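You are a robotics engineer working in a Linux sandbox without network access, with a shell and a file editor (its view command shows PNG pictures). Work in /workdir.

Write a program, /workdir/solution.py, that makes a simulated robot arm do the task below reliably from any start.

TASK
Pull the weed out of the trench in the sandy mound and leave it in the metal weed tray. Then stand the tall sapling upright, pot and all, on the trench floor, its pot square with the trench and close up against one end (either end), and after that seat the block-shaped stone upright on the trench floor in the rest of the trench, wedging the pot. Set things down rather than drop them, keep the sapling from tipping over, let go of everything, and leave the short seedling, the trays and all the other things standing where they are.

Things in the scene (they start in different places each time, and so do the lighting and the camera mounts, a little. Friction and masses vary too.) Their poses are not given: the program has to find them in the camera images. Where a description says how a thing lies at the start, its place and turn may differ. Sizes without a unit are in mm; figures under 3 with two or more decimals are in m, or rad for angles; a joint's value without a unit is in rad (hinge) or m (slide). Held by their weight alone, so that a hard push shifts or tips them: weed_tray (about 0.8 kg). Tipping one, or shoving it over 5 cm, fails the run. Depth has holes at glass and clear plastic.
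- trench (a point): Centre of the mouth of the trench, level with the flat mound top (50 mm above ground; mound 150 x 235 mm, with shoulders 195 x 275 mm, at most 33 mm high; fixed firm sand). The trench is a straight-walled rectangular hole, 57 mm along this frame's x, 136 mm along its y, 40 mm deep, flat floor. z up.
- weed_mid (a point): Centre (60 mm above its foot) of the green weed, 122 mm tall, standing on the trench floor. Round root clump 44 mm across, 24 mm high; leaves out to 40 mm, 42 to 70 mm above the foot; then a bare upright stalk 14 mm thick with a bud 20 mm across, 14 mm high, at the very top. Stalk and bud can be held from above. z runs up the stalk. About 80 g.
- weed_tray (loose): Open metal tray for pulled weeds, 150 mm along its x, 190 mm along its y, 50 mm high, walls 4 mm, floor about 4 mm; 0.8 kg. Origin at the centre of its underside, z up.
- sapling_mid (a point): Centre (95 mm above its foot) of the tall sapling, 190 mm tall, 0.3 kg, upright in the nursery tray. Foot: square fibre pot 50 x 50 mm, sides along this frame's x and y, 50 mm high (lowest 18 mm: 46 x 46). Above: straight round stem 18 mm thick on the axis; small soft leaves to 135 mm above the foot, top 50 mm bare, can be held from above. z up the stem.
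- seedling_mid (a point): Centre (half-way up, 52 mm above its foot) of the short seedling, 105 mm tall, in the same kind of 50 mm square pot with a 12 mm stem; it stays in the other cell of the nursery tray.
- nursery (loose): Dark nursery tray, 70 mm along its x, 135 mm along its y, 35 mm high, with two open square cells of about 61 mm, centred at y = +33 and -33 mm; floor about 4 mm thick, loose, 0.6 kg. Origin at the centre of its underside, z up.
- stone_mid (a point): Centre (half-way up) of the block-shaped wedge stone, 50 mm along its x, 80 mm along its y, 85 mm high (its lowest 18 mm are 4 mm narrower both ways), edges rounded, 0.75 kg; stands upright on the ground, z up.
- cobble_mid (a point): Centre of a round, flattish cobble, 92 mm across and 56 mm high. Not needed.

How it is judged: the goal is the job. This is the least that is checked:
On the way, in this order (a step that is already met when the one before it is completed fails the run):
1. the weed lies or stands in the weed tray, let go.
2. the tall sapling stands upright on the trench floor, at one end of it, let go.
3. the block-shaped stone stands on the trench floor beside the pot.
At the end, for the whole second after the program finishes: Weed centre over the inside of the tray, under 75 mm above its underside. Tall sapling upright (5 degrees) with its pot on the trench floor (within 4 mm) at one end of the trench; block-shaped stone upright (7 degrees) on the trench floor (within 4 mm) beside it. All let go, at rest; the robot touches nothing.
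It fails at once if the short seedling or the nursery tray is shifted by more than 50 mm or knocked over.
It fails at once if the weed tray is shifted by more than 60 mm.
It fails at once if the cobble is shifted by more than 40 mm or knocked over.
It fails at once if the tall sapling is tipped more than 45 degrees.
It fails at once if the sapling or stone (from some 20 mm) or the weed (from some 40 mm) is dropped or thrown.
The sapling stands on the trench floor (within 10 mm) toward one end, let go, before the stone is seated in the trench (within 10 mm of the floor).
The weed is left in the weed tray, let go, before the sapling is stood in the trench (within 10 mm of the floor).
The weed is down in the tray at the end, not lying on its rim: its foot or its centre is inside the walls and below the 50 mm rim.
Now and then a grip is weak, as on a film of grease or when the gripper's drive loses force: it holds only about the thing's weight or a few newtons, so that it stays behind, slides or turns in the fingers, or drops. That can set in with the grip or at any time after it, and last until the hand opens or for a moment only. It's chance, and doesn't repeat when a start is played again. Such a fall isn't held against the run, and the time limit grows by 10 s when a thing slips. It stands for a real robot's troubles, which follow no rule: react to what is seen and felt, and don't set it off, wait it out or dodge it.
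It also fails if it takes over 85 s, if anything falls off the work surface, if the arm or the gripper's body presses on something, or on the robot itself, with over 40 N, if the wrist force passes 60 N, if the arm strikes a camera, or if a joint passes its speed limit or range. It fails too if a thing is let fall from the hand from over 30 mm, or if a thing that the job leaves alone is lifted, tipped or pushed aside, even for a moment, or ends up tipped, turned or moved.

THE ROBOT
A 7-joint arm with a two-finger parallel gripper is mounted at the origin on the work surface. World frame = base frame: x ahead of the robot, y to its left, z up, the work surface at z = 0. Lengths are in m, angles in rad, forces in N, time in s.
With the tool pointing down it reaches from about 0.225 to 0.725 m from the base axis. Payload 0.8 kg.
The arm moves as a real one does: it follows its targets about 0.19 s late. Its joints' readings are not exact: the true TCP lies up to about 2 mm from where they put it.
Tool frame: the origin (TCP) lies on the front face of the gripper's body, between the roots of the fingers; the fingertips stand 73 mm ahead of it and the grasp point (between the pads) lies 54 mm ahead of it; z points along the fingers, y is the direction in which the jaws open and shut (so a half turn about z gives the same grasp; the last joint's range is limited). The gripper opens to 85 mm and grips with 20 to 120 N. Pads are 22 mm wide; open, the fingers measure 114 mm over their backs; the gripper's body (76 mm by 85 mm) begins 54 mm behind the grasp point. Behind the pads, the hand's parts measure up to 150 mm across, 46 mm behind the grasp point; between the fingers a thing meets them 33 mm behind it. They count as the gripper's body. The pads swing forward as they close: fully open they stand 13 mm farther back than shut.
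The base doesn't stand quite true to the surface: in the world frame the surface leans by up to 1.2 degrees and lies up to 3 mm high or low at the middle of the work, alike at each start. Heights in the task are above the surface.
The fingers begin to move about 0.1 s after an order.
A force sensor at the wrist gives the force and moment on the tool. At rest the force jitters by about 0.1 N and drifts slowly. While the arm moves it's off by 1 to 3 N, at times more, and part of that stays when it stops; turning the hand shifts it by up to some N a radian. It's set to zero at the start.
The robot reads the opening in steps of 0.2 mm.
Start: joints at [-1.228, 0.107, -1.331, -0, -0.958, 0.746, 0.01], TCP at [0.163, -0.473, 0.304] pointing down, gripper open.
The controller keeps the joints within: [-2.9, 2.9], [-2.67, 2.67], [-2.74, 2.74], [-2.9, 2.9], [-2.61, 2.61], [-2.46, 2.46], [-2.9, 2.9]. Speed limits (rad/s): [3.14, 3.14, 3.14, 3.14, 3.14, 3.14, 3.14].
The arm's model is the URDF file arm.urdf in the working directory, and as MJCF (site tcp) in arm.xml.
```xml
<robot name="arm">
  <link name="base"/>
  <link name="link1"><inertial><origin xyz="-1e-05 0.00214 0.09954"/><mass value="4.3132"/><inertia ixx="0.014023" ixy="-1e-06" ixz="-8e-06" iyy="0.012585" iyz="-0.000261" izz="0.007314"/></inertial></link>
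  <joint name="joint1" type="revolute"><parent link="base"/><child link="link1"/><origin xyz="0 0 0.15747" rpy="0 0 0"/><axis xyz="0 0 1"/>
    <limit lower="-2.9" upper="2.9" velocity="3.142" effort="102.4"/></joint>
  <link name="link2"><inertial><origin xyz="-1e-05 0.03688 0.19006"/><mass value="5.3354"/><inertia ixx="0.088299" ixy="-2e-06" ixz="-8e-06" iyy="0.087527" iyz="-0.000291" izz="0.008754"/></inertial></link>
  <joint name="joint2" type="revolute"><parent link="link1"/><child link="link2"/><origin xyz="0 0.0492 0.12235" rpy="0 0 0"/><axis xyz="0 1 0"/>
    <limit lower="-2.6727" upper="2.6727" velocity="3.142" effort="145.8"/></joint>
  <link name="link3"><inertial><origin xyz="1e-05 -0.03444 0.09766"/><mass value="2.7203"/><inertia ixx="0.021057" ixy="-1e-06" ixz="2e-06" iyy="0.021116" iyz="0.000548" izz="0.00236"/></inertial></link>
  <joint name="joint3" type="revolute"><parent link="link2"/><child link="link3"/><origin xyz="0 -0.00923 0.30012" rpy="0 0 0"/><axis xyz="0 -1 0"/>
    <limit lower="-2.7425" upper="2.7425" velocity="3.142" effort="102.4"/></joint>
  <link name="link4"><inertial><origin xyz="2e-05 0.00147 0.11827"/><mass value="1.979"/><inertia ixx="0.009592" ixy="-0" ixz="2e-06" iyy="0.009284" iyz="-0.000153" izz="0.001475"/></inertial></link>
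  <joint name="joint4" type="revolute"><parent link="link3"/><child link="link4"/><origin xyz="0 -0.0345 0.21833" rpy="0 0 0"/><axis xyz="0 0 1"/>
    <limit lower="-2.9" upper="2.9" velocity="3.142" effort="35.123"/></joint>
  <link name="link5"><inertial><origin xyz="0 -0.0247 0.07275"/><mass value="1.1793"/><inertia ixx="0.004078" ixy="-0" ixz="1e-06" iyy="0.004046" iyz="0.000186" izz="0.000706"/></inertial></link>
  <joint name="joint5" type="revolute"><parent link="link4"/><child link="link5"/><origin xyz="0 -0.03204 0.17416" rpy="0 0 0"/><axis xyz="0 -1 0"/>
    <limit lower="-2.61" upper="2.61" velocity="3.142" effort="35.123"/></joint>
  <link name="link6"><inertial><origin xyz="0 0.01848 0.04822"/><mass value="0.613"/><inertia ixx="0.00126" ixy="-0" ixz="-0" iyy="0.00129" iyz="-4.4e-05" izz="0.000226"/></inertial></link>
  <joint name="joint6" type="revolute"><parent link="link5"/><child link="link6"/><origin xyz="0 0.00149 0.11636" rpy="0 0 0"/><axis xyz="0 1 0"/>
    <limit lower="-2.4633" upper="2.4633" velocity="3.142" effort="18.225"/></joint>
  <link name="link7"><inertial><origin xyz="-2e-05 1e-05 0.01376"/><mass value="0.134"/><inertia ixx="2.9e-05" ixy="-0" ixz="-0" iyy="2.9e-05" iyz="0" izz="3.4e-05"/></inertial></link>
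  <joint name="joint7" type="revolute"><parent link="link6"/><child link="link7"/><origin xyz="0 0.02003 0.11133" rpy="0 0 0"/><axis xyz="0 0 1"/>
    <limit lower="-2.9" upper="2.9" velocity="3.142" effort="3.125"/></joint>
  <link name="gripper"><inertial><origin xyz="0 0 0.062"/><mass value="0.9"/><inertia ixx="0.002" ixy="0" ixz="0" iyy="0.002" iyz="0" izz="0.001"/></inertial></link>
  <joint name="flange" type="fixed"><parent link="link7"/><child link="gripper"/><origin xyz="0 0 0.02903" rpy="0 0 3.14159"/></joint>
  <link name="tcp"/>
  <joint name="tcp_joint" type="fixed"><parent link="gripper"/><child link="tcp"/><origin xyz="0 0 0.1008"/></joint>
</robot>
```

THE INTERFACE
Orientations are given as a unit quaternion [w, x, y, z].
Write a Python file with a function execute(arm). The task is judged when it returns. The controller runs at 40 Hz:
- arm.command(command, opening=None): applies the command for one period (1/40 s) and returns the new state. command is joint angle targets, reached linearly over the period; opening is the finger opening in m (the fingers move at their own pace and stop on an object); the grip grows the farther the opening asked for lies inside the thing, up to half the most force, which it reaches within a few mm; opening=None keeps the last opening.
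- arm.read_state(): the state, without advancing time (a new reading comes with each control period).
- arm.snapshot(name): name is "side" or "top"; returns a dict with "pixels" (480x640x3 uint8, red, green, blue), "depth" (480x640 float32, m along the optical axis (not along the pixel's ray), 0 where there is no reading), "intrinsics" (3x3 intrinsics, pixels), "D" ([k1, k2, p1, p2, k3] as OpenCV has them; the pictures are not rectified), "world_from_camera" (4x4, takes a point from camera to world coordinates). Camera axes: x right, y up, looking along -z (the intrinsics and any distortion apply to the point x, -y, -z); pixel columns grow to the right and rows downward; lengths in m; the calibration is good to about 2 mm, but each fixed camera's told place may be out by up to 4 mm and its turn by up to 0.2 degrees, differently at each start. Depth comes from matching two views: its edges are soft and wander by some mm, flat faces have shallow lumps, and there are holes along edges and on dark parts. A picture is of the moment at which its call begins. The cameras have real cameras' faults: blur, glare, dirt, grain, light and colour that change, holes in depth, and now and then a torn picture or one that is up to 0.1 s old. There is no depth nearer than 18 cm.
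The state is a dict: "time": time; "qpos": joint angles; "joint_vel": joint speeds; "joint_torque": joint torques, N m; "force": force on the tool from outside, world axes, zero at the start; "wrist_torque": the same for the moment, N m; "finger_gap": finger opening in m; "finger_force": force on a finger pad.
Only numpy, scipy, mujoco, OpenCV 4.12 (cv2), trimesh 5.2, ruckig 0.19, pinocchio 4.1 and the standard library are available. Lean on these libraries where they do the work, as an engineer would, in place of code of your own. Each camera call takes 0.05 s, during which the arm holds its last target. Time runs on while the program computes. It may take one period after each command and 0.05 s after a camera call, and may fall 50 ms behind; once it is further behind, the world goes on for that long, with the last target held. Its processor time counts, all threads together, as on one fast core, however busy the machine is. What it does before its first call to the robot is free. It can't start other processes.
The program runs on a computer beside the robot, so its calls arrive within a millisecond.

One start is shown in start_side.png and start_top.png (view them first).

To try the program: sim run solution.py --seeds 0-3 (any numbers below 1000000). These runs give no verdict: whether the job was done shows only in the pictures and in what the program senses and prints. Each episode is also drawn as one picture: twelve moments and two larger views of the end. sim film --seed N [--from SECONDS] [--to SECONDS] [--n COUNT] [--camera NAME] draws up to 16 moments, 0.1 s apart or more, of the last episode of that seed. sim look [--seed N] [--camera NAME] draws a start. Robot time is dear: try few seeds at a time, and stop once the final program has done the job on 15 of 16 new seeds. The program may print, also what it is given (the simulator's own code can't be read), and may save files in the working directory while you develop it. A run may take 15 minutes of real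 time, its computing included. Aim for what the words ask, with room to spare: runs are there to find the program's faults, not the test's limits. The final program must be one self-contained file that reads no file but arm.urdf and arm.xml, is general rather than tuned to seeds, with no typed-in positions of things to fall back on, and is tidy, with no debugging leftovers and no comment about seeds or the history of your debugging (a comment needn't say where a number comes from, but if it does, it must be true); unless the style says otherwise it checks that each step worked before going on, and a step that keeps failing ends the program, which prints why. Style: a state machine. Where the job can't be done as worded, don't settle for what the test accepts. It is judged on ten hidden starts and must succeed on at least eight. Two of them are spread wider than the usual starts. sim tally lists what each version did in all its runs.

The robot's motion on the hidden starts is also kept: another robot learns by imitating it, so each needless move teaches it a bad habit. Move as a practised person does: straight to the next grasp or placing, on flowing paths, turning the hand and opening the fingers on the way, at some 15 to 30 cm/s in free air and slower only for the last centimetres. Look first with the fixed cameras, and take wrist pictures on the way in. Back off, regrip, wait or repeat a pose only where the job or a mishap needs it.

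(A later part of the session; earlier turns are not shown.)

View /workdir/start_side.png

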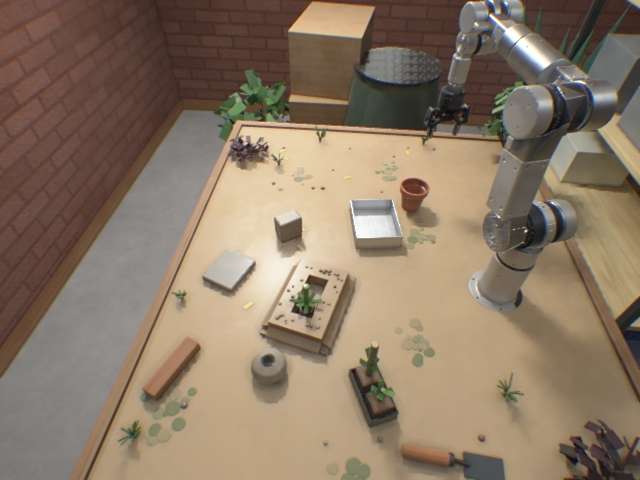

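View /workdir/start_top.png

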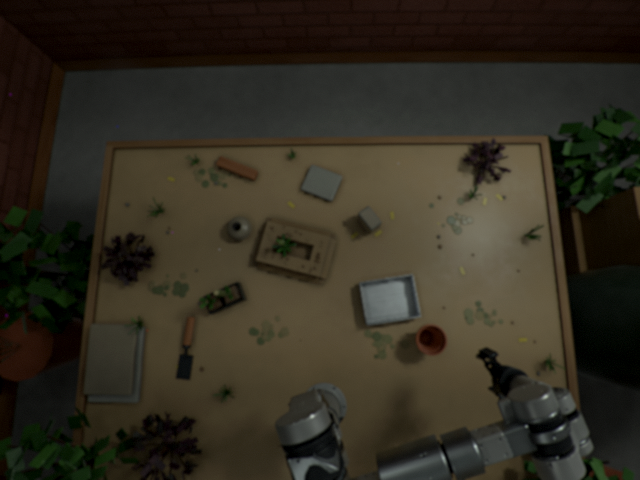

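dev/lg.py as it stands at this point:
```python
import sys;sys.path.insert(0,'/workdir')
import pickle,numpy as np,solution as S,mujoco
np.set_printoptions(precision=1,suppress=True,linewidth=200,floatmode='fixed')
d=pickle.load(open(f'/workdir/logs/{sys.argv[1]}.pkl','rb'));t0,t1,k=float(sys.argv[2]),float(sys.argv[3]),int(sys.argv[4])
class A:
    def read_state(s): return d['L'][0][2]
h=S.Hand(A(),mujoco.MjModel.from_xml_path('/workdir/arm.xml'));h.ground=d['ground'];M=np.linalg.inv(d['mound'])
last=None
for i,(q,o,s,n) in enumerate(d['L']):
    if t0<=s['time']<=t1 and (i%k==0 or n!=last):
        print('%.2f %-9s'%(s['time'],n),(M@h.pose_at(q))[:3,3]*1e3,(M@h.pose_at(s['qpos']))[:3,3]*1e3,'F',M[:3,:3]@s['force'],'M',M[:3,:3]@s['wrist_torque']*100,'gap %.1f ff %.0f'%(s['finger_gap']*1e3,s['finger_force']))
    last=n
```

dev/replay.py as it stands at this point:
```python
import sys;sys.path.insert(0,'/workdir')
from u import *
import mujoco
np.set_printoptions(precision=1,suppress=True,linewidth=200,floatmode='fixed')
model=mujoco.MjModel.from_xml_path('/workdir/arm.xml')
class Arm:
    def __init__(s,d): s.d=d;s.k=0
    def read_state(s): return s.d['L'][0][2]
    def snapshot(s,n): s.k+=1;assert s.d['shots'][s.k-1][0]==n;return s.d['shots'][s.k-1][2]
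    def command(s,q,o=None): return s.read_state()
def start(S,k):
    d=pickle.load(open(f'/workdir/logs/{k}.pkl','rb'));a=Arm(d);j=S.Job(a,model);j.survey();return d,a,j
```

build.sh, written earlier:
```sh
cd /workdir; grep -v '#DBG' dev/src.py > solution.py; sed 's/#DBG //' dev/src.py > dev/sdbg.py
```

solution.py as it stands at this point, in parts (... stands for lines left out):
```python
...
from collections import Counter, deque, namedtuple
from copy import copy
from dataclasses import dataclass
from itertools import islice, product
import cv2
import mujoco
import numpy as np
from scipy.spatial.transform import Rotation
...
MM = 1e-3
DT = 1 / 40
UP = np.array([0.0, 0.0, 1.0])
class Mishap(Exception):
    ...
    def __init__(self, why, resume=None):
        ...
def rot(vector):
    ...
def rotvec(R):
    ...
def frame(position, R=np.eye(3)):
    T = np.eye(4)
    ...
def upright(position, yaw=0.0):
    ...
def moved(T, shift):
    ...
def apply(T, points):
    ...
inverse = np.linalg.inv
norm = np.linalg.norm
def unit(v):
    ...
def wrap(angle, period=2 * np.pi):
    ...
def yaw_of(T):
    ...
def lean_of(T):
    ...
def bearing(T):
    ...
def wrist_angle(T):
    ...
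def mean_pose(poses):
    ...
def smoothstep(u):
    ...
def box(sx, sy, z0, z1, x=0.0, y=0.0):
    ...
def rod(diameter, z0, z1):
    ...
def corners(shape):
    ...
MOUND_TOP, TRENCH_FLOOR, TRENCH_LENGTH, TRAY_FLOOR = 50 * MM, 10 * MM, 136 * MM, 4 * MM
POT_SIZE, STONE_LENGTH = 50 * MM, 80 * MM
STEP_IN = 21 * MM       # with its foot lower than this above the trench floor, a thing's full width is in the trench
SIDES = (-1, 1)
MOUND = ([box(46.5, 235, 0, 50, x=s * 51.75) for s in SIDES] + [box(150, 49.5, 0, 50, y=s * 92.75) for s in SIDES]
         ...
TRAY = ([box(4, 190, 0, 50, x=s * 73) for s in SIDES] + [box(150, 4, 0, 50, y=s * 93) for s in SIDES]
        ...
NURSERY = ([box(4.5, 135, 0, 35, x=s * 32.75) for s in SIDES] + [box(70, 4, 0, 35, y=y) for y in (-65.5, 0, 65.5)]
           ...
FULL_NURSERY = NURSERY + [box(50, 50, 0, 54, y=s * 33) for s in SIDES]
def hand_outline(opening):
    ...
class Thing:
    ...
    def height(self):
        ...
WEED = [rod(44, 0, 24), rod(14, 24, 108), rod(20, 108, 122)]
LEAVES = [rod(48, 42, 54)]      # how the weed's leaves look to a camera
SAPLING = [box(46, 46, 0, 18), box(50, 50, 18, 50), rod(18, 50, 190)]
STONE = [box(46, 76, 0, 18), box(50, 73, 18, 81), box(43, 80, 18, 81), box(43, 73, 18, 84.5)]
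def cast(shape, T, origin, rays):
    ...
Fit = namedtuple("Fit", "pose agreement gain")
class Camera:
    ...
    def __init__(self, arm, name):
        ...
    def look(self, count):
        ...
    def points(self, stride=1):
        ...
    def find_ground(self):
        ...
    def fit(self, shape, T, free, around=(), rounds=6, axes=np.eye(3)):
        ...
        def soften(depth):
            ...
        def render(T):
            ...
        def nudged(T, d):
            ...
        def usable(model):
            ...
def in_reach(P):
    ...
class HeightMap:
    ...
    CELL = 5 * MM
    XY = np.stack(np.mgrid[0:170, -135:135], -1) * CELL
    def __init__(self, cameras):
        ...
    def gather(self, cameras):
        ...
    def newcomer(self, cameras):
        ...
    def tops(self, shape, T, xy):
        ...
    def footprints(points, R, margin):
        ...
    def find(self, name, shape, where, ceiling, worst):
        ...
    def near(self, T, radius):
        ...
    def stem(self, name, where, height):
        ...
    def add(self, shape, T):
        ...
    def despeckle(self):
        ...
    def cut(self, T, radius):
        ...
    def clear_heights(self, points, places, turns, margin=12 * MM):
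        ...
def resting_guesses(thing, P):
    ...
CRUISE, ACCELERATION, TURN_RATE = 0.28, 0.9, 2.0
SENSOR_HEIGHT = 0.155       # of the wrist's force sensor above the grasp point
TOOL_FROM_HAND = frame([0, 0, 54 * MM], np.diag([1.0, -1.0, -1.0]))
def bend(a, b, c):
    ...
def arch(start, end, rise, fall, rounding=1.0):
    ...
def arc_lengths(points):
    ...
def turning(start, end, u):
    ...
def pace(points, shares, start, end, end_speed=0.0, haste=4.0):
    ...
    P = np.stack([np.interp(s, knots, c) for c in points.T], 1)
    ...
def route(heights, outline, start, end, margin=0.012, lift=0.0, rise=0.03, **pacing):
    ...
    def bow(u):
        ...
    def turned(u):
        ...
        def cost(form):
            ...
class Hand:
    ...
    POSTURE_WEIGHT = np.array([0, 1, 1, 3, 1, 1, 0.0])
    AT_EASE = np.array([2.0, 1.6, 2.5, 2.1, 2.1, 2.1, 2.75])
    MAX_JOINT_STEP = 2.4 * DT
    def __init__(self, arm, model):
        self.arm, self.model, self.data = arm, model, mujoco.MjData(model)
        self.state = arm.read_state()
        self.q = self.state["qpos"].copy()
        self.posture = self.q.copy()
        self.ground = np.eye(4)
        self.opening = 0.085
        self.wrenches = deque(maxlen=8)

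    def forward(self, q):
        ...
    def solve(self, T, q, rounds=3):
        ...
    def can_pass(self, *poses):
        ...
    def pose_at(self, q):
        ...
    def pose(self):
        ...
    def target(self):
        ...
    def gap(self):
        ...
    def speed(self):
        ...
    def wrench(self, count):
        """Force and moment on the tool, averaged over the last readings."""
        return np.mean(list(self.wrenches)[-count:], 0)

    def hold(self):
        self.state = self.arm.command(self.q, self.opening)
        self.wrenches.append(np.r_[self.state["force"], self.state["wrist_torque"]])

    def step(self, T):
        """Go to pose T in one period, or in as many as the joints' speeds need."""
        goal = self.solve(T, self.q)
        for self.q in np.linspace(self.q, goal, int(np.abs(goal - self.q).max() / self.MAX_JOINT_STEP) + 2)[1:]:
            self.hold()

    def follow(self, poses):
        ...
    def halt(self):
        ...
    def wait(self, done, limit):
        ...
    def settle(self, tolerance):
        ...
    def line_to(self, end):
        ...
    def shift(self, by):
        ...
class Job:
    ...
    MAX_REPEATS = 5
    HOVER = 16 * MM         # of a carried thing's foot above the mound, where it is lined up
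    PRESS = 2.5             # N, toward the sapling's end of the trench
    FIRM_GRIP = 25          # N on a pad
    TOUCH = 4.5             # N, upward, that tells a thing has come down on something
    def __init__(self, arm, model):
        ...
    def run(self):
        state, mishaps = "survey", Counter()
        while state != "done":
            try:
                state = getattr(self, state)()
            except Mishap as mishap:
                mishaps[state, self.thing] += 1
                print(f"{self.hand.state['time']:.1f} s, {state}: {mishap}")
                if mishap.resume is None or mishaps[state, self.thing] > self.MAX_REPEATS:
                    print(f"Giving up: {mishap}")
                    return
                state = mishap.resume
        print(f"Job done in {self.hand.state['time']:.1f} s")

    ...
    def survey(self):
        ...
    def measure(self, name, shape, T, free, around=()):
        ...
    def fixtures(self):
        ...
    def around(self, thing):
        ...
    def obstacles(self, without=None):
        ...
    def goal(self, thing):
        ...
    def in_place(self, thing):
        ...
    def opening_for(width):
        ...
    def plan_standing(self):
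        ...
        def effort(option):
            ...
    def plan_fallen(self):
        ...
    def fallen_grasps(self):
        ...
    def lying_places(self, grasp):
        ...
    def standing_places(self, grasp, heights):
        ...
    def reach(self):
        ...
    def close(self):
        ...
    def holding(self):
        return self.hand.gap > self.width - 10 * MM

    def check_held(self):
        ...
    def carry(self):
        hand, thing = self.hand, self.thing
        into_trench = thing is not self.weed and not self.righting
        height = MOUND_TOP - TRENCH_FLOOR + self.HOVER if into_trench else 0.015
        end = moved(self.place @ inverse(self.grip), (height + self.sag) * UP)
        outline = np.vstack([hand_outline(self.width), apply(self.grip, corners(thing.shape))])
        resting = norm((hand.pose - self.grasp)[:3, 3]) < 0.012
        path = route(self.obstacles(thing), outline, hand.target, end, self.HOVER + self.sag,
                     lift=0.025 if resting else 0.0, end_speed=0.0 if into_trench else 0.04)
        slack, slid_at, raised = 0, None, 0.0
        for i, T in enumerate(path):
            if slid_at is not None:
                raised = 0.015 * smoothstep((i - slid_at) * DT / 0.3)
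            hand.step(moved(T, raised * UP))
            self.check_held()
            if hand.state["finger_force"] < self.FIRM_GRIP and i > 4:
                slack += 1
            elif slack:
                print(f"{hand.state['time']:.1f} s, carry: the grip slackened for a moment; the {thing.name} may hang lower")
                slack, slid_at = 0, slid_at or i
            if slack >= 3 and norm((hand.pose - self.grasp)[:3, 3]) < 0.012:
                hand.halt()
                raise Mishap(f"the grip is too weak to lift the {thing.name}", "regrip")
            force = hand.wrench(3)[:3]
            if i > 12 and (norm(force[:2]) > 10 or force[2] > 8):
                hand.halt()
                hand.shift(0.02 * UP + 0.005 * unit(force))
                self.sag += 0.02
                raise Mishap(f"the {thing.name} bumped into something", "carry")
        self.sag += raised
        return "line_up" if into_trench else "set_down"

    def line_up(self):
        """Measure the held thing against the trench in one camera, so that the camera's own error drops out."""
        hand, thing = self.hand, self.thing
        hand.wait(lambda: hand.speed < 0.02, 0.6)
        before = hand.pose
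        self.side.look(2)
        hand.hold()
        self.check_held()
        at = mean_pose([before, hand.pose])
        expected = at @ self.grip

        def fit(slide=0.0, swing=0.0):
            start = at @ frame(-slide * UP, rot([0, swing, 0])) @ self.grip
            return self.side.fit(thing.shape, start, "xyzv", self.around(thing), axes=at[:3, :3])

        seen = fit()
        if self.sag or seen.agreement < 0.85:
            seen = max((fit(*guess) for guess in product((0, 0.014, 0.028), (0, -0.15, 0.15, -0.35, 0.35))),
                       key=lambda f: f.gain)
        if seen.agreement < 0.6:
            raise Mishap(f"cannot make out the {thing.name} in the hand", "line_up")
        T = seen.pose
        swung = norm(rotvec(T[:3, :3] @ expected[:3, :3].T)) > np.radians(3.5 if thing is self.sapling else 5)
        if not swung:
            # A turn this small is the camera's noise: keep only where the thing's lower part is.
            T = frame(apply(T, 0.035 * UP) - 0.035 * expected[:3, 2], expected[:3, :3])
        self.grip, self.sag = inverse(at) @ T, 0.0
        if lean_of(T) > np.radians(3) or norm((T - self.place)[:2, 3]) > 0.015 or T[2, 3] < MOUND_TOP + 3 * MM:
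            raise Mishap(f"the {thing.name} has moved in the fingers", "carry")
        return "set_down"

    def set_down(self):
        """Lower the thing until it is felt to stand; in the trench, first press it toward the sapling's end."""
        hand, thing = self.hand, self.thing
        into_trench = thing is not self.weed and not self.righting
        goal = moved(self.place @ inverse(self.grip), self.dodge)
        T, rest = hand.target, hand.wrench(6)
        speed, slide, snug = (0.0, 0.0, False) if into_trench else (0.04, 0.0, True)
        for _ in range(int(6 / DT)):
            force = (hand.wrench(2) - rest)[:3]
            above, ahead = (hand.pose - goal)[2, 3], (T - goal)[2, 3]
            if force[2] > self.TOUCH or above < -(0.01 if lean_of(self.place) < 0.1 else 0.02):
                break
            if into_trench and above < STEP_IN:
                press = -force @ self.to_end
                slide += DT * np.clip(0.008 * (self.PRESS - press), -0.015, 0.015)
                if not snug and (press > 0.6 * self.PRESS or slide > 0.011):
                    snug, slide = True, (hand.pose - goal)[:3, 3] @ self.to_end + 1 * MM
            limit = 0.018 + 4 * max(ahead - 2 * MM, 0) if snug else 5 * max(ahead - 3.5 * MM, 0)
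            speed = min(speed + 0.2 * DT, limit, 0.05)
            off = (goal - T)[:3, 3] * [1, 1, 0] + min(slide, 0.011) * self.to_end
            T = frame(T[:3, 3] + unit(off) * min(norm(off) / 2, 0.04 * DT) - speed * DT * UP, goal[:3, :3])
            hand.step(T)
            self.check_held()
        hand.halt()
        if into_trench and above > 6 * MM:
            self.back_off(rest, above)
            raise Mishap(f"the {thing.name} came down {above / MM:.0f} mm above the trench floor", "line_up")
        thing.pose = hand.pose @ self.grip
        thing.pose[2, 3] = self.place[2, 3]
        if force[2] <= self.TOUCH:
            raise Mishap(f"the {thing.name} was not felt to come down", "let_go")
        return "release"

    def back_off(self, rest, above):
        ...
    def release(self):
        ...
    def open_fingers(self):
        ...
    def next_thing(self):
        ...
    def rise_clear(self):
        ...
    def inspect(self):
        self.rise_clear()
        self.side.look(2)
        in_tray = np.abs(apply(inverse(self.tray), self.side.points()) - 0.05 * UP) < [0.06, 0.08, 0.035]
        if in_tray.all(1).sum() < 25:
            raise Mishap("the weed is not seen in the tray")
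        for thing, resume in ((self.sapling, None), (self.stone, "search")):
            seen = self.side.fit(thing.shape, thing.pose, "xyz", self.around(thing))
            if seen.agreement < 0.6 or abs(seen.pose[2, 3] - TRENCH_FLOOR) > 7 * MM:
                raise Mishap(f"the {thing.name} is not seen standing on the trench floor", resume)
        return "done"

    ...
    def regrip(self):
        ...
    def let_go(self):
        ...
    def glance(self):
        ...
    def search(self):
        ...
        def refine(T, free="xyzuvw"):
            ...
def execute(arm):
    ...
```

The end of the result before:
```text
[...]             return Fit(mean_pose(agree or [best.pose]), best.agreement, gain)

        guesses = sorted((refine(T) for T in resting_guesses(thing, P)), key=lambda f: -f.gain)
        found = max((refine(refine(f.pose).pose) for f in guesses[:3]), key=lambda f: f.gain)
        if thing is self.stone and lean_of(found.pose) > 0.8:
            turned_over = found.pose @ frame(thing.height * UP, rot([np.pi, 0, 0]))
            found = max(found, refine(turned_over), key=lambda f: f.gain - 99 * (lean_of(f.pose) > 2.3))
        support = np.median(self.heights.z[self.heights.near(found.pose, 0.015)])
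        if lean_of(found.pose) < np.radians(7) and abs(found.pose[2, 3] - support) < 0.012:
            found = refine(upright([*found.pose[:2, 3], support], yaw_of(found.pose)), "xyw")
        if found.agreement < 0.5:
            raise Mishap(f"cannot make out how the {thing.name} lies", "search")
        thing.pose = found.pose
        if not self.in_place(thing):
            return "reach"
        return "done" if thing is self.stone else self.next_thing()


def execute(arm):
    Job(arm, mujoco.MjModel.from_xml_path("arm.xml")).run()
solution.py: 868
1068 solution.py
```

```bash
cd /workdir; python dev/lg.py 2344 12.7 16 3; sed -n '1,/^class Hand/p' solution.py | grep -nE "^(def|class) |^    def "; python - <<'E'
import pickle,cv2,numpy as np
d=pickle.load(open('/workdir/logs/2344.pkl','rb'))
s=d['shots'][6][2];cv2.imwrite('/workdir/dev/o.png',cv2.resize(s['pixels'][100:340,180:420,::-1],None,fx=4,fy=4,interpolation=cv2.INTER_CUBIC))
E
```

View /workdir/dev/o.png

```text
12.72 close     [-200.4 -499.5  169.0] [-199.5 -499.7  169.8] F [-0.0  0.6 -2.3] M [  8.8 -23.7   1.0] gap 16.6 ff 59
12.75 carry     [-200.4 -499.5  169.7] [-199.5 -499.7  169.8] F [-0.2  0.2  0.4] M [ -2.2 -10.7   1.0] gap 16.6 ff 59
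12.80 carry     [-200.4 -499.5  171.4] [-199.6 -499.8  169.8] F [-0.2  0.5  0.5] M [  8.3 -18.1   1.1] gap 16.6 ff 59
12.88 carry     [-200.4 -499.5  176.5] [-199.5 -499.8  169.8] F [-0.1  0.7  0.5] M [  2.2 -14.0   0.6] gap 16.6 ff 59
12.95 carry     [-200.4 -499.5  183.5] [-200.0 -499.6  169.8] F [ 0.2 -0.3 -2.8] M [ -9.4 -25.0   1.2] gap 16.6 ff 58
13.03 carry     [-200.4 -499.5  192.9] [-203.0 -497.9  171.1] F [-0.9  0.6 -4.5] M [5.3 3.6 0.1] gap 16.6 ff 59
13.10 carry     [-200.4 -499.5  205.5] [-202.8 -497.8  177.8] F [-1.3  0.9 -0.7] M [ 1.6 -1.3  0.1] gap 18.5 ff 0
13.18 carry     [-200.4 -499.5  222.6] [-200.8 -499.9  189.7] F [-0.6 -0.2 -0.5] M [-1.1  3.6  0.5] gap 18.5 ff 0
13.25 carry     [-200.4 -499.5  243.0] [-200.6 -500.0  202.1] F [ 0.1 -0.4 -0.5] M [-0.4  2.1  0.8] gap 18.5 ff 0
13.32 carry     [-198.8 -495.8  259.8] [-201.0 -500.0  217.1] F [-0.6  0.8 -1.1] M [1.2 0.7 0.1] gap 18.5 ff 0
13.40 carry     [-193.3 -483.3  272.4] [-199.7 -500.6  235.3] F [-0.9  0.0  0.0] M [-4.4 -3.3 -0.3] gap 18.5 ff 0
13.47 carry     [-185.5 -465.4  279.8] [-197.7 -497.4  252.3] F [-1.1 -1.7  0.3] M [-7.1  0.2 -1.9] gap 18.5 ff 0
13.55 carry     [-177.3 -446.6  283.4] [-193.3 -487.8  265.7] F [-0.8 -1.1  0.9] M [-5.2 -0.9  0.5] gap 18.5 ff 0
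13.62 carry     [-168.9 -427.5  284.9] [-186.9 -473.5  275.3] F [-0.9 -0.4  0.7] M [-2.0 -3.2 -0.9] gap 18.5 ff 0
13.70 carry     [-160.6 -408.3  285.0] [-179.6 -456.7  281.2] F [-1.7 -1.2  0.9] M [ 0.1 -3.9 -0.8] gap 18.5 ff 0
13.78 carry     [-152.2 -389.2  284.2] [-171.7 -438.6  284.3] F [-0.5 -0.6  0.2] M [ 0.3 -3.4  0.7] gap 18.5 ff 0
13.85 carry     [-143.8 -370.0  283.3] [-163.6 -420.0  285.6] F [-0.4 -0.5  1.1] M [-0.9 -4.0  0.8] gap 18.5 ff 0
13.93 carry     [-135.5 -350.9  282.4] [-155.7 -400.8  286.6] F [-1.5  0.7  1.2] M [ 1.6 -2.4  0.2] gap 18.5 ff 0
14.00 carry     [-127.1 -331.7  281.4] [-147.9 -381.6  286.3] F [-0.3  0.7 -0.0] M [ 3.3 -2.6 -0.6] gap 18.5 ff 0
14.07 carry     [-118.8 -312.6  280.5] [-139.6 -362.6  285.4] F [ 1.4 -0.3  0.5] M [ 2.1 -4.7  0.2] gap 18.5 ff 0
14.15 carry     [-110.4 -293.4  279.6] [-131.2 -343.5  284.5] F [0.4 0.8 0.1] M [ 2.1 -1.5 -0.7] gap 18.5 ff 0
14.22 carry     [-102.0 -274.3  278.7] [-122.7 -324.4  283.6] F [ 1.9 -0.1 -0.2] M [ 1.5 -3.1  0.7] gap 18.5 ff 0
14.30 carry     [ -93.7 -255.1  277.7] [-114.3 -305.3  282.6] F [-0.6 -0.6  0.2] M [ 1.6 -2.4  1.4] gap 18.5 ff 0
14.38 carry     [ -85.3 -236.0  276.8] [-105.9 -286.2  281.6] F [-0.9 -0.3  0.5] M [ 2.9 -4.9  0.6] gap 18.5 ff 0
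14.45 carry     [ -77.0 -216.8  275.9] [ -97.5 -267.1  280.6] F [-0.4  0.4 -0.8] M [ 3.2 -2.8  0.5] gap 18.5 ff 0
14.53 carry     [ -68.6 -197.7  274.9] [ -89.1 -248.0  279.6] F [-0.7  1.0 -0.1] M [ 1.6 -5.1  2.7] gap 18.5 ff 0
14.60 carry     [ -60.2 -178.5  274.0] [ -80.7 -228.9  278.5] F [-0.1 -0.0  0.3] M [ 1.7 -2.1  0.3] gap 18.5 ff 0
14.68 carry     [ -51.9 -159.4  273.1] [ -72.3 -209.8  277.4] F [-1.1  0.5 -0.1] M [ 3.1 -4.6  1.8] gap 18.5 ff 0
14.75 carry     [ -43.5 -140.2  272.1] [ -63.9 -190.7  276.3] F [-0.3  0.3 -0.2] M [ 3.7 -1.5 -0.0] gap 18.5 ff 0
14.82 carry     [ -35.2 -121.1  271.2] [ -55.5 -171.6  275.2] F [0.3 0.1 1.0] M [ 2.2 -3.4  1.4] gap 18.5 ff 0
14.90 carry     [ -26.8 -102.0  270.2] [ -47.1 -152.4  274.1] F [-1.1  0.1  0.7] M [ 3.1 -2.5  1.7] gap 18.5 ff 0
14.97 carry     [-18.5 -82.9 268.0] [ -38.6 -133.3  273.0] F [-0.5 -1.3 -1.1] M [ 1.8 -2.0  1.1] gap 18.5 ff 0
15.05 carry     [-10.9 -65.5 264.0] [ -30.1 -114.1  271.6] F [-0.9 -0.9 -0.5] M [ 3.7 -3.2  1.5] gap 18.5 ff 0
15.12 carry     [ -5.5 -53.0 258.4] [-21.7 -95.1 269.4] F [-1.1  0.6  0.2] M [ 2.2 -3.3  1.5] gap 18.5 ff 0
15.20 carry     [ -2.0 -45.1 251.8] [-14.3 -77.6 265.4] F [0.2 0.5 0.6] M [ 9.2 -4.8 -0.0] gap 18.5 ff 0
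15.28 carry     [ -0.3 -41.2 245.0] [ -8.7 -63.5 259.8] F [-0.0  0.7  0.2] M [10.0 -5.8  1.7] gap 18.5 ff 0
15.35 carry     [  0.2 -40.0 239.1] [ -4.7 -53.5 253.4] F [ 0.2 -0.1  0.1] M [ 9.4 -5.2  0.7] gap 18.5 ff 0
15.43 carry     [  0.3 -39.9 234.7] [ -2.8 -47.3 246.9] F [ 0.1  0.8 -0.8] M [ 7.7 -3.9  0.9] gap 18.5 ff 0
15.50 carry     [  0.3 -39.9 232.4] [ -1.2 -44.0 241.9] F [-0.4  1.2 -0.4] M [ 5.3 -4.4  1.5] gap 18.5 ff 0
15.55 line_up   [  0.3 -39.9 231.8] [  0.1 -42.7 239.9] F [-0.2 -0.1  0.3] M [ 5.3 -5.8  2.6] gap 18.5 ff 0
15.57 line_up   [  0.3 -39.9 231.8] [  0.3 -42.4 239.1] F [-0.2  0.2 -0.1] M [ 2.9 -4.2  1.4] gap 18.5 ff 0
15.65 line_up   [  0.3 -39.9 231.8] [  0.6 -41.6 236.3] F [-0.3  0.1  0.7] M [ 3.2 -4.9  2.5] gap 18.5 ff 0
15.72 line_up   [  0.3 -39.9 231.8] [  0.4 -41.2 234.1] F [-0.4 -0.4 -0.2] M [ 2.6 -2.9  0.9] gap 18.5 ff 0
24:class Mishap(Exception):
27:    def __init__(self, why, resume=None):
34:def rot(vector):
38:def rotvec(R):
42:def frame(position, R=np.eye(3)):
48:def upright(position, yaw=0.0):
52:def moved(T, shift):
56:def apply(T, points):
64:def unit(v):
68:def wrap(angle, period=2 * np.pi):
72:def yaw_of(T):
76:def lean_of(T):
80:def bearing(T):
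84:def wrist_angle(T):
88:def mean_pose(poses):
93:def smoothstep(u):
100:def box(sx, sy, z0, z1, x=0.0, y=0.0):
104:def rod(diameter, z0, z1):
108:def corners(shape):
128:def hand_outline(opening):
136:class Thing:
145:    def height(self):
157:def cast(shape, T, origin, rays):
179:class Camera:
182:    def __init__(self, arm, name):
193:    def look(self, count):
203:    def points(self, stride=1):
209:    def find_ground(self):
218:    def fit(self, shape, T, free, around=(), rounds=6, axes=np.eye(3)):
274:def in_reach(P):
279:class HeightMap:
285:    def __init__(self, cameras):
291:    def gather(self, cameras):
298:    def newcomer(self, cameras):
308:    def tops(self, shape, T, xy):
318:    def footprints(points, R, margin):
325:    def find(self, name, shape, where, ceiling, worst):
346:    def near(self, T, radius):
349:    def stem(self, name, where, height):
356:    def add(self, shape, T):
359:    def despeckle(self):
365:    def cut(self, T, radius):
368:    def clear_heights(self, points, places, turns, margin=12 * MM):
382:def resting_guesses(thing, P):
413:def bend(a, b, c):
418:def arch(start, end, rise, fall, rounding=1.0):
427:def arc_lengths(points):
431:def turning(start, end, u):
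441:def pace(points, shares, start, end, end_speed=0.0, haste=4.0):
467:def route(heights, outline, start, end, margin=0.012, lift=0.0, rise=0.03, **pacing):
479:    def bow(u):
482:    def turned(u):
507:class Hand:
```

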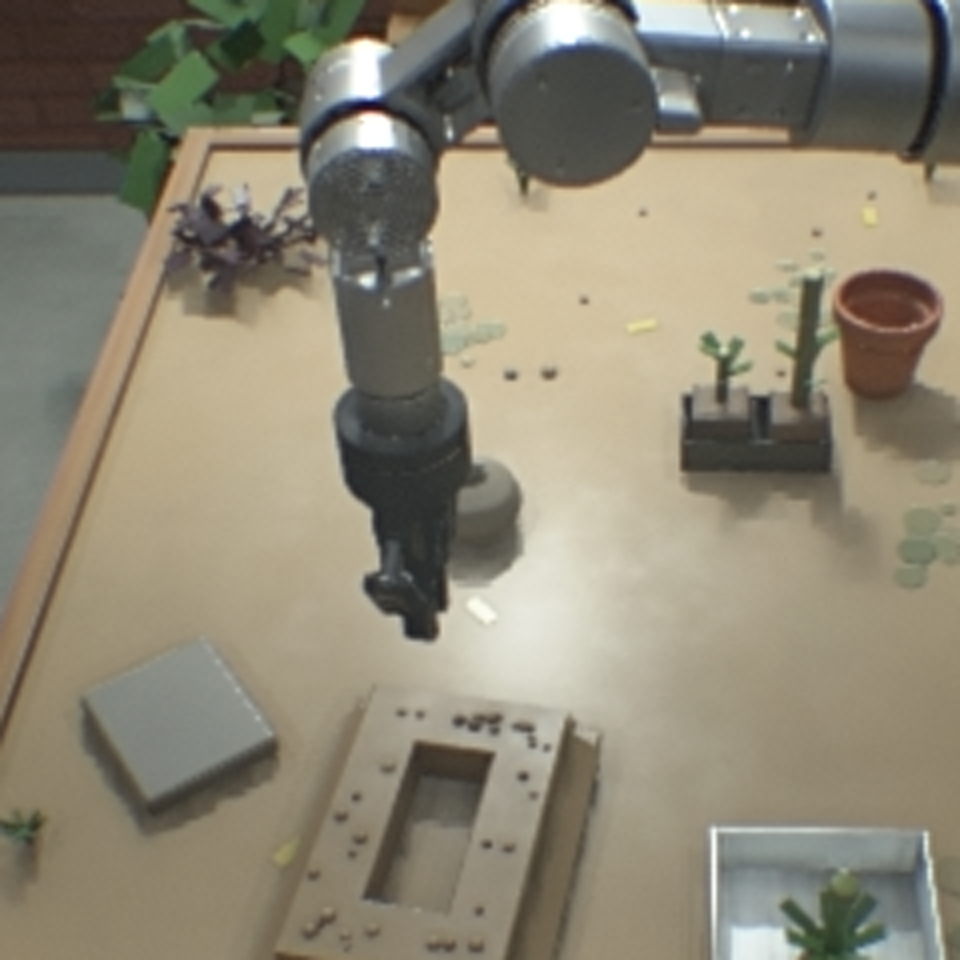

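```bash
cd /workdir; python - <<'E'
s=open('dev/src.py').read()
def rep(a,b):
    global s
    assert a in s,a
    s=s.replace(a,b)
rep("        self.wrenches = deque(maxlen=8)\n","        self.recent = deque(maxlen=8)\n")
rep("np.mean(list(self.wrenches)[-count:], 0)",'np.mean([np.r_[s["force"], s["wrist_torque"]] for s in list(self.recent)[-count:]], 0)')
rep('''self.wrenches.append(np.r_[self.state["force"], self.state["wrist_torque"]])''',"self.recent.append(self.state)")
rep('''        return self.hand.gap > self.width - 10 * MM
''','''        return self.hand.gap > self.width - 10 * MM and any(s["finger_force"] > 0.1 for s in self.hand.recent)
''')
rep('''                print(f"{hand.state['time']:.1f} s, carry: the grip slackened for a moment; the {thing.name} may hang lower")
''','''                self.say(f"the grip slackened for a moment, so the {thing.name} may hang lower")
''')
rep("if slack >= 3 and norm((hand.pose - self.grasp)[:3, 3]) < 0.012:","if slack >= 3 and norm((hand.pose - self.grasp)[:3, 3]) < 0.016:")
rep('''                print(f"{self.hand.state['time']:.1f} s, {state}: {mishap}")
''','''                self.say(f"{state}: {mishap}")
''')
rep('''print(f"Giving up: {mishap}")''','''self.say(f"giving up: {mishap}")''')
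rep('''        print(f"Job done in {self.hand.state['time']:.1f} s")
''','''        self.say("job done")

    def say(self, text):
        print(f"{self.hand.state['time']:5.1f} s  {text}")
''')
rep('''        if seen.agreement < 0.6:
            raise Mishap(f"cannot make out the {thing.name} in the hand", "line_up")
''','''        if seen.agreement < 0.6:
            self.say(f"cannot make out the {thing.name} in the hand; lowering it by feel")
            return "set_down"
''')
rep('''            raise Mishap(f"the {thing.name} was not felt to come down", "let_go")
''','''            raise Mishap(f"the {thing.name} was not felt to come down", "let_go")
        pressed = f", pressed endways with {-force @ self.to_end:.0f} N" if into_trench else ""
        self.say(f"the {thing.name} is down{pressed}")
''')
rep('''            if seen.agreement < 0.6 or abs(seen.pose[2, 3] - TRENCH_FLOOR) > 7 * MM:
                raise Mishap(f"the {thing.name} is not seen standing on the trench floor", resume)
''','''            off = (seen.pose - self.mound)[:3, 3] - TRENCH_FLOOR * UP
            if seen.agreement < 0.6 or abs(off[2]) > 7 * MM:
                raise Mishap(f"the {thing.name} is not seen standing on the trench floor", resume)
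            self.say(f"the {thing.name} is seen {off @ self.to_end / MM:.0f} mm along the trench, "
                     f"{off[2] / MM:.0f} mm from its floor")
''')
rep('''        for self.q in np.linspace(self.q, goal, int(np.abs(goal - self.q).max() / self.MAX_JOINT_STEP) + 2)[1:]:
''','''        for q in np.linspace(self.q, goal, int(np.abs(goal - self.q).max() / self.MAX_JOINT_STEP) + 2)[1:]:
            self.q = q
''')
rep('''            raise Mishap("the weed is not seen in the tray")
''','''            raise Mishap("the weed is not seen in the tray")
''')
open('dev/src.py','w').write(s)
E
sh dev/build.sh; awk 'length>120{print FILENAME": "FNR}' solution.py
cat > dev/t12.py <<'E'
from replay import *
import sdbg as S
for k in sys.argv[1:]:
    d,a,j=start(S,k);sh=[x for x in d['shots'] if x[2]]
    if len(sh)<len(d['shots']): continue
    seed=S.moved(j.nursery,(j.nursery-j.sapling.pose)[:3,3]*[1,1,0]+.004*S.UP);P=S.SAPLING[:2]+[S.rod(12,50,105)]
    f=lambda:[j.side.fit(sp,T,'xyw',ar).pose for sp,T,ar in((S.TRAY,j.tray,[]),(S.NURSERY,j.nursery,[(P,seed)]),(P,seed,[(S.NURSERY,j.nursery)]))]
    A=f();a.k=len(sh)-2;j.side.look(2);B=f()
    print(k,*[np.r_[(y-x)[:2,3]*1e3,np.degrees(S.yaw_of(y)-S.yaw_of(x))] for x,y in zip(A,B)])
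E
python dev/t12.py 4384 9704 6988 8913 6225 4546 0978; sed -n 1,24p solution.py; sed -n 96,156p solution.py
sim run solution.py --seeds 100-107
```

```text
4384 [-0.2 -0.0 -0.2] [-0.8  0.7  0.0] [0.2 0.0 0.3]
9704 [-0.1  0.1  0.1] [-0.4  0.4  0.7] [-0.2  0.3  2.2]
6988 [-0.0  0.1  0.2] [0.0 0.3 0.1] [-1.1  1.8  1.9]
8913 [-0.3 -0.0  0.1] [-0.3  0.7  0.4] [-0.4  0.1 -1.9]
6225 [0.1 0.3 0.1] [0.0 0.4 0.3] [-0.5  0.3 -0.1]
4546 [ 0.1 -0.0 -0.0] [-0.2  0.4 -0.2] [ 0.8 -0.3 -0.4]
0978 [-0.6 -0.1  0.6] [-0.1  0.3 -0.3] [ 0.2 -0.1  1.2]
"""Weed a trench, plant a sapling at one end of it and wedge the pot with a stone.

Things are found by fitting their known shapes to the depth pictures. All poses are in the
ground frame: the base frame levelled to the measured work surface. The hand frame has its
origin at the grasp point, y along the jaws' travel and z from the fingers toward the wrist.
"""
from collections import Counter, deque, namedtuple
from copy import copy
from dataclasses import dataclass
from itertools import islice, product

import cv2
import mujoco
import numpy as np
from scipy.spatial.transform import Rotation

cv2.setNumThreads(1)

MM = 1e-3
DT = 1 / 40
UP = np.array([0.0, 0.0, 1.0])


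class Mishap(Exception):


# ---------------------------------------------------------------- shapes (sizes in mm, origin at the foot)

def box(sx, sy, z0, z1, x=0.0, y=0.0):
    return "box", np.array([x - sx / 2, y - sy / 2, z0]) * MM, np.array([x + sx / 2, y + sy / 2, z1]) * MM


def rod(diameter, z0, z1):
    return ("rod",) + box(diameter, diameter, z0, z1)[1:]


def corners(shape):
    """Eight corners for each part of the shape."""
    return np.array([c for _, lo, hi in shape for c in product(*zip(lo, hi))])


MOUND_TOP, TRENCH_FLOOR, TRENCH_LENGTH, TRAY_FLOOR = 50 * MM, 10 * MM, 136 * MM, 4 * MM
POT_SIZE, STONE_LENGTH = 50 * MM, 80 * MM
STEP_IN = 21 * MM       # with its foot lower than this above the trench floor, a thing's full width is in the trench
SIDES = (-1, 1)

MOUND = ([box(46.5, 235, 0, 50, x=s * 51.75) for s in SIDES] + [box(150, 49.5, 0, 50, y=s * 92.75) for s in SIDES]
         + [box(22.5, 235, 0, 22, x=s * 86.25) for s in SIDES] + [box(150, 20, 0, 22, y=s * 127.5) for s in SIDES]
         + [box(195, 275, 0, 10)])
TRAY = ([box(4, 190, 0, 50, x=s * 73) for s in SIDES] + [box(150, 4, 0, 50, y=s * 93) for s in SIDES]
        + [box(150, 190, 0, 4)])
NURSERY = ([box(4.5, 135, 0, 35, x=s * 32.75) for s in SIDES] + [box(70, 4, 0, 35, y=y) for y in (-65.5, 0, 65.5)]
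           + [box(70, 135, 0, 4)])
FULL_NURSERY = NURSERY + [box(50, 50, 0, 54, y=s * 33) for s in SIDES]


def hand_outline(opening):
    """Corners of boxes round the fingers, their links, the gripper's body and the wrist."""
    gap = opening / MM
    return corners([box(22, gap + 29, -19, 18), box(40, 0.6 * gap + 90, 18, 46), box(76, 150, 46, 100),
                    box(100, 100, 100, 300)])


@dataclass(eq=False)
class Thing:
    name: str
    shape: list
    grip_height: float      # of the grasp point above the foot
    grip_width: float
    symmetry: int           # how many turns about its z serve alike
    pose: np.ndarray = None

    @property
    def height(self):
        return corners(self.shape)[:, 2].max()


WEED = [rod(44, 0, 24), rod(14, 24, 108), rod(20, 108, 122)]
LEAVES = [rod(48, 42, 54)]      # how the weed's leaves look to a camera
SAPLING = [box(46, 46, 0, 18), box(50, 50, 18, 50), rod(18, 50, 190)]
STONE = [box(46, 76, 0, 18), box(50, 73, 18, 81), box(43, 80, 18, 81), box(43, 73, 18, 84.5)]


# ---------------------------------------------------------------- seeing

seed 100: ran (26.19 s, 0.79 s of it while the program computed)
  peaks (forces smoothed over 0.04 s; joint_speed as a share of its limit): {'wrist_N': 8.38, 'joint_speed': 0.56}
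  printed:
      7.7 s  the weed is down
     17.0 s  the sapling is down, pressed endways with 3 N
     23.7 s  the stone is down, pressed endways with 2 N
     24.8 s  the sapling is seen 42 mm along the trench, 2 mm from its floor
     24.8 s  the stone is seen -15 mm along the trench, 2 mm from its floor
     24.8 s  job done
seed 101: ran (26.59 s, 0.84 s of it while the program computed)
  peaks (forces smoothed over 0.04 s; joint_speed as a share of its limit): {'wrist_N': 8.92, 'joint_speed': 0.44}
  printed:
      4.9 s  carry: the grip is too weak to lift the weed
      8.6 s  the weed is down
     17.2 s  the sapling is down, pressed endways with 3 N
     24.1 s  the stone is down, pressed endways with 3 N
     25.2 s  the sapling is seen 41 mm along the trench, 1 mm from its floor
     25.2 s  the stone is seen -23 mm along the trench, 1 mm from its floor
     25.2 s  job done
seed 102: ran (25.85 s, 0.85 s of it while the program computed)
  peaks (forces smoothed over 0.04 s; joint_speed as a share of its limit): {'wrist_N': 10.11, 'joint_speed': 0.4}
  printed:
      8.1 s  the weed is down
     16.1 s  the sapling is down, pressed endways with 3 N
     23.4 s  the stone is down, pressed endways with 3 N
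     24.4 s  the sapling is seen 43 mm along the trench, 5 mm from its floor
     24.4 s  the stone is seen -23 mm along the trench, 0 mm from its floor
     24.4 s  job done
seed 103: ran (25.29 s, 0.89 s of it while the program computed)
  peaks (forces smoothed over 0.04 s; joint_speed as a share of its limit): {'wrist_N': 10.6, 'joint_speed': 0.6}
  printed:
      7.6 s  the weed is down
     16.3 s  the sapling is down, pressed endways with 3 N
     22.8 s  the stone is down, pressed endways with 2 N
     23.9 s  inspect: the sapling is not seen standing on the trench floor
     23.9 s  giving up: the sapling is not seen standing on the trench floor
seed 104: ran (26.59 s, 0.82 s of it while the program computed)
  peaks (forces smoothed over 0.04 s; joint_speed as a share of its limit): {'wrist_N': 9.58, 'joint_speed': 0.33}
  printed:
      8.1 s  the weed is down
     17.0 s  the sapling is down, pressed endways with 3 N
     24.1 s  the stone is down, pressed endways with 4 N
     25.2 s  the sapling is seen 44 mm along the trench, 0 mm from its floor
     25.2 s  the stone is seen -21 mm along the trench, 1 mm from its floor
     25.2 s  job done
seed 105: ran (28.39 s, 0.74 s of it while the program computed)
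  peaks (forces smoothed over 0.04 s; joint_speed as a share of its limit): {'wrist_N': 8.68, 'joint_speed': 0.53}
  printed:
      7.7 s  the weed is down
     16.4 s  the sapling is down, pressed endways with 3 N
     21.2 s  line_up: the stone has moved in the fingers
     23.7 s  set_down: the stone came down 38 mm above the trench floor
     26.0 s  the stone is down, pressed endways with 4 N
     27.0 s  the sapling is seen 43 mm along the trench, 2 mm from its floor
     27.0 s  the stone is seen -18 mm along the trench, 2 mm from its floor
     27.0 s  job done
seed 106: ran (25.67 s, 0.69 s of it while the program computed)
  peaks (forces smoothed over 0.04 s; joint_speed as a share of its limit): {'wrist_N': 10.39, 'joint_speed': 0.56}
  printed:
      7.8 s  the weed is down
     16.3 s  the sapling is down, pressed endways with 3 N
     23.2 s  the stone is down, pressed endways with 3 N
     24.3 s  the sapling is seen 45 mm along the trench, 1 mm from its floor
     24.3 s  the stone is seen -22 mm along the trench, 1 mm from its floor
     24.3 s  job done
seed 107: ran (27.63 s, 0.73 s of it while the program computed)
  peaks (forces smoothed over 0.04 s; joint_speed as a share of its limit): {'wrist_N': 8.93, 'joint_speed': 0.3}
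  printed:
      4.8 s  carry: the grip is too weak to lift the weed
      8.7 s  the weed is down
     17.0 s  the sapling is down, pressed endways with 3 N
     25.2 s  the stone is down, pressed endways with 2 N
     26.2 s  the sapling is seen 38 mm along the trench, 1 mm from its floor
     26.2 s  the stone is seen -24 mm along the trench, 0 mm from its floor
     26.2 s  job done
seed 100 drawn, picture: /workdir/pics/film_48_100.png
seed 101 drawn, picture: /workdir/pics/film_48_101.png
seed 102 drawn, picture: /workdir/pics/film_48_102.png
seed 103 drawn, picture: /workdir/pics/film_48_103.png
seed 104 drawn, picture: /workdir/pics/film_48_104.png
seed 105 drawn, picture: /workdir/pics/film_48_105.png
seed 106 drawn, picture: /workdir/pics/film_48_106.png
seed 107 drawn, picture: /workdir/pics/film_48_107.png
8 run
```

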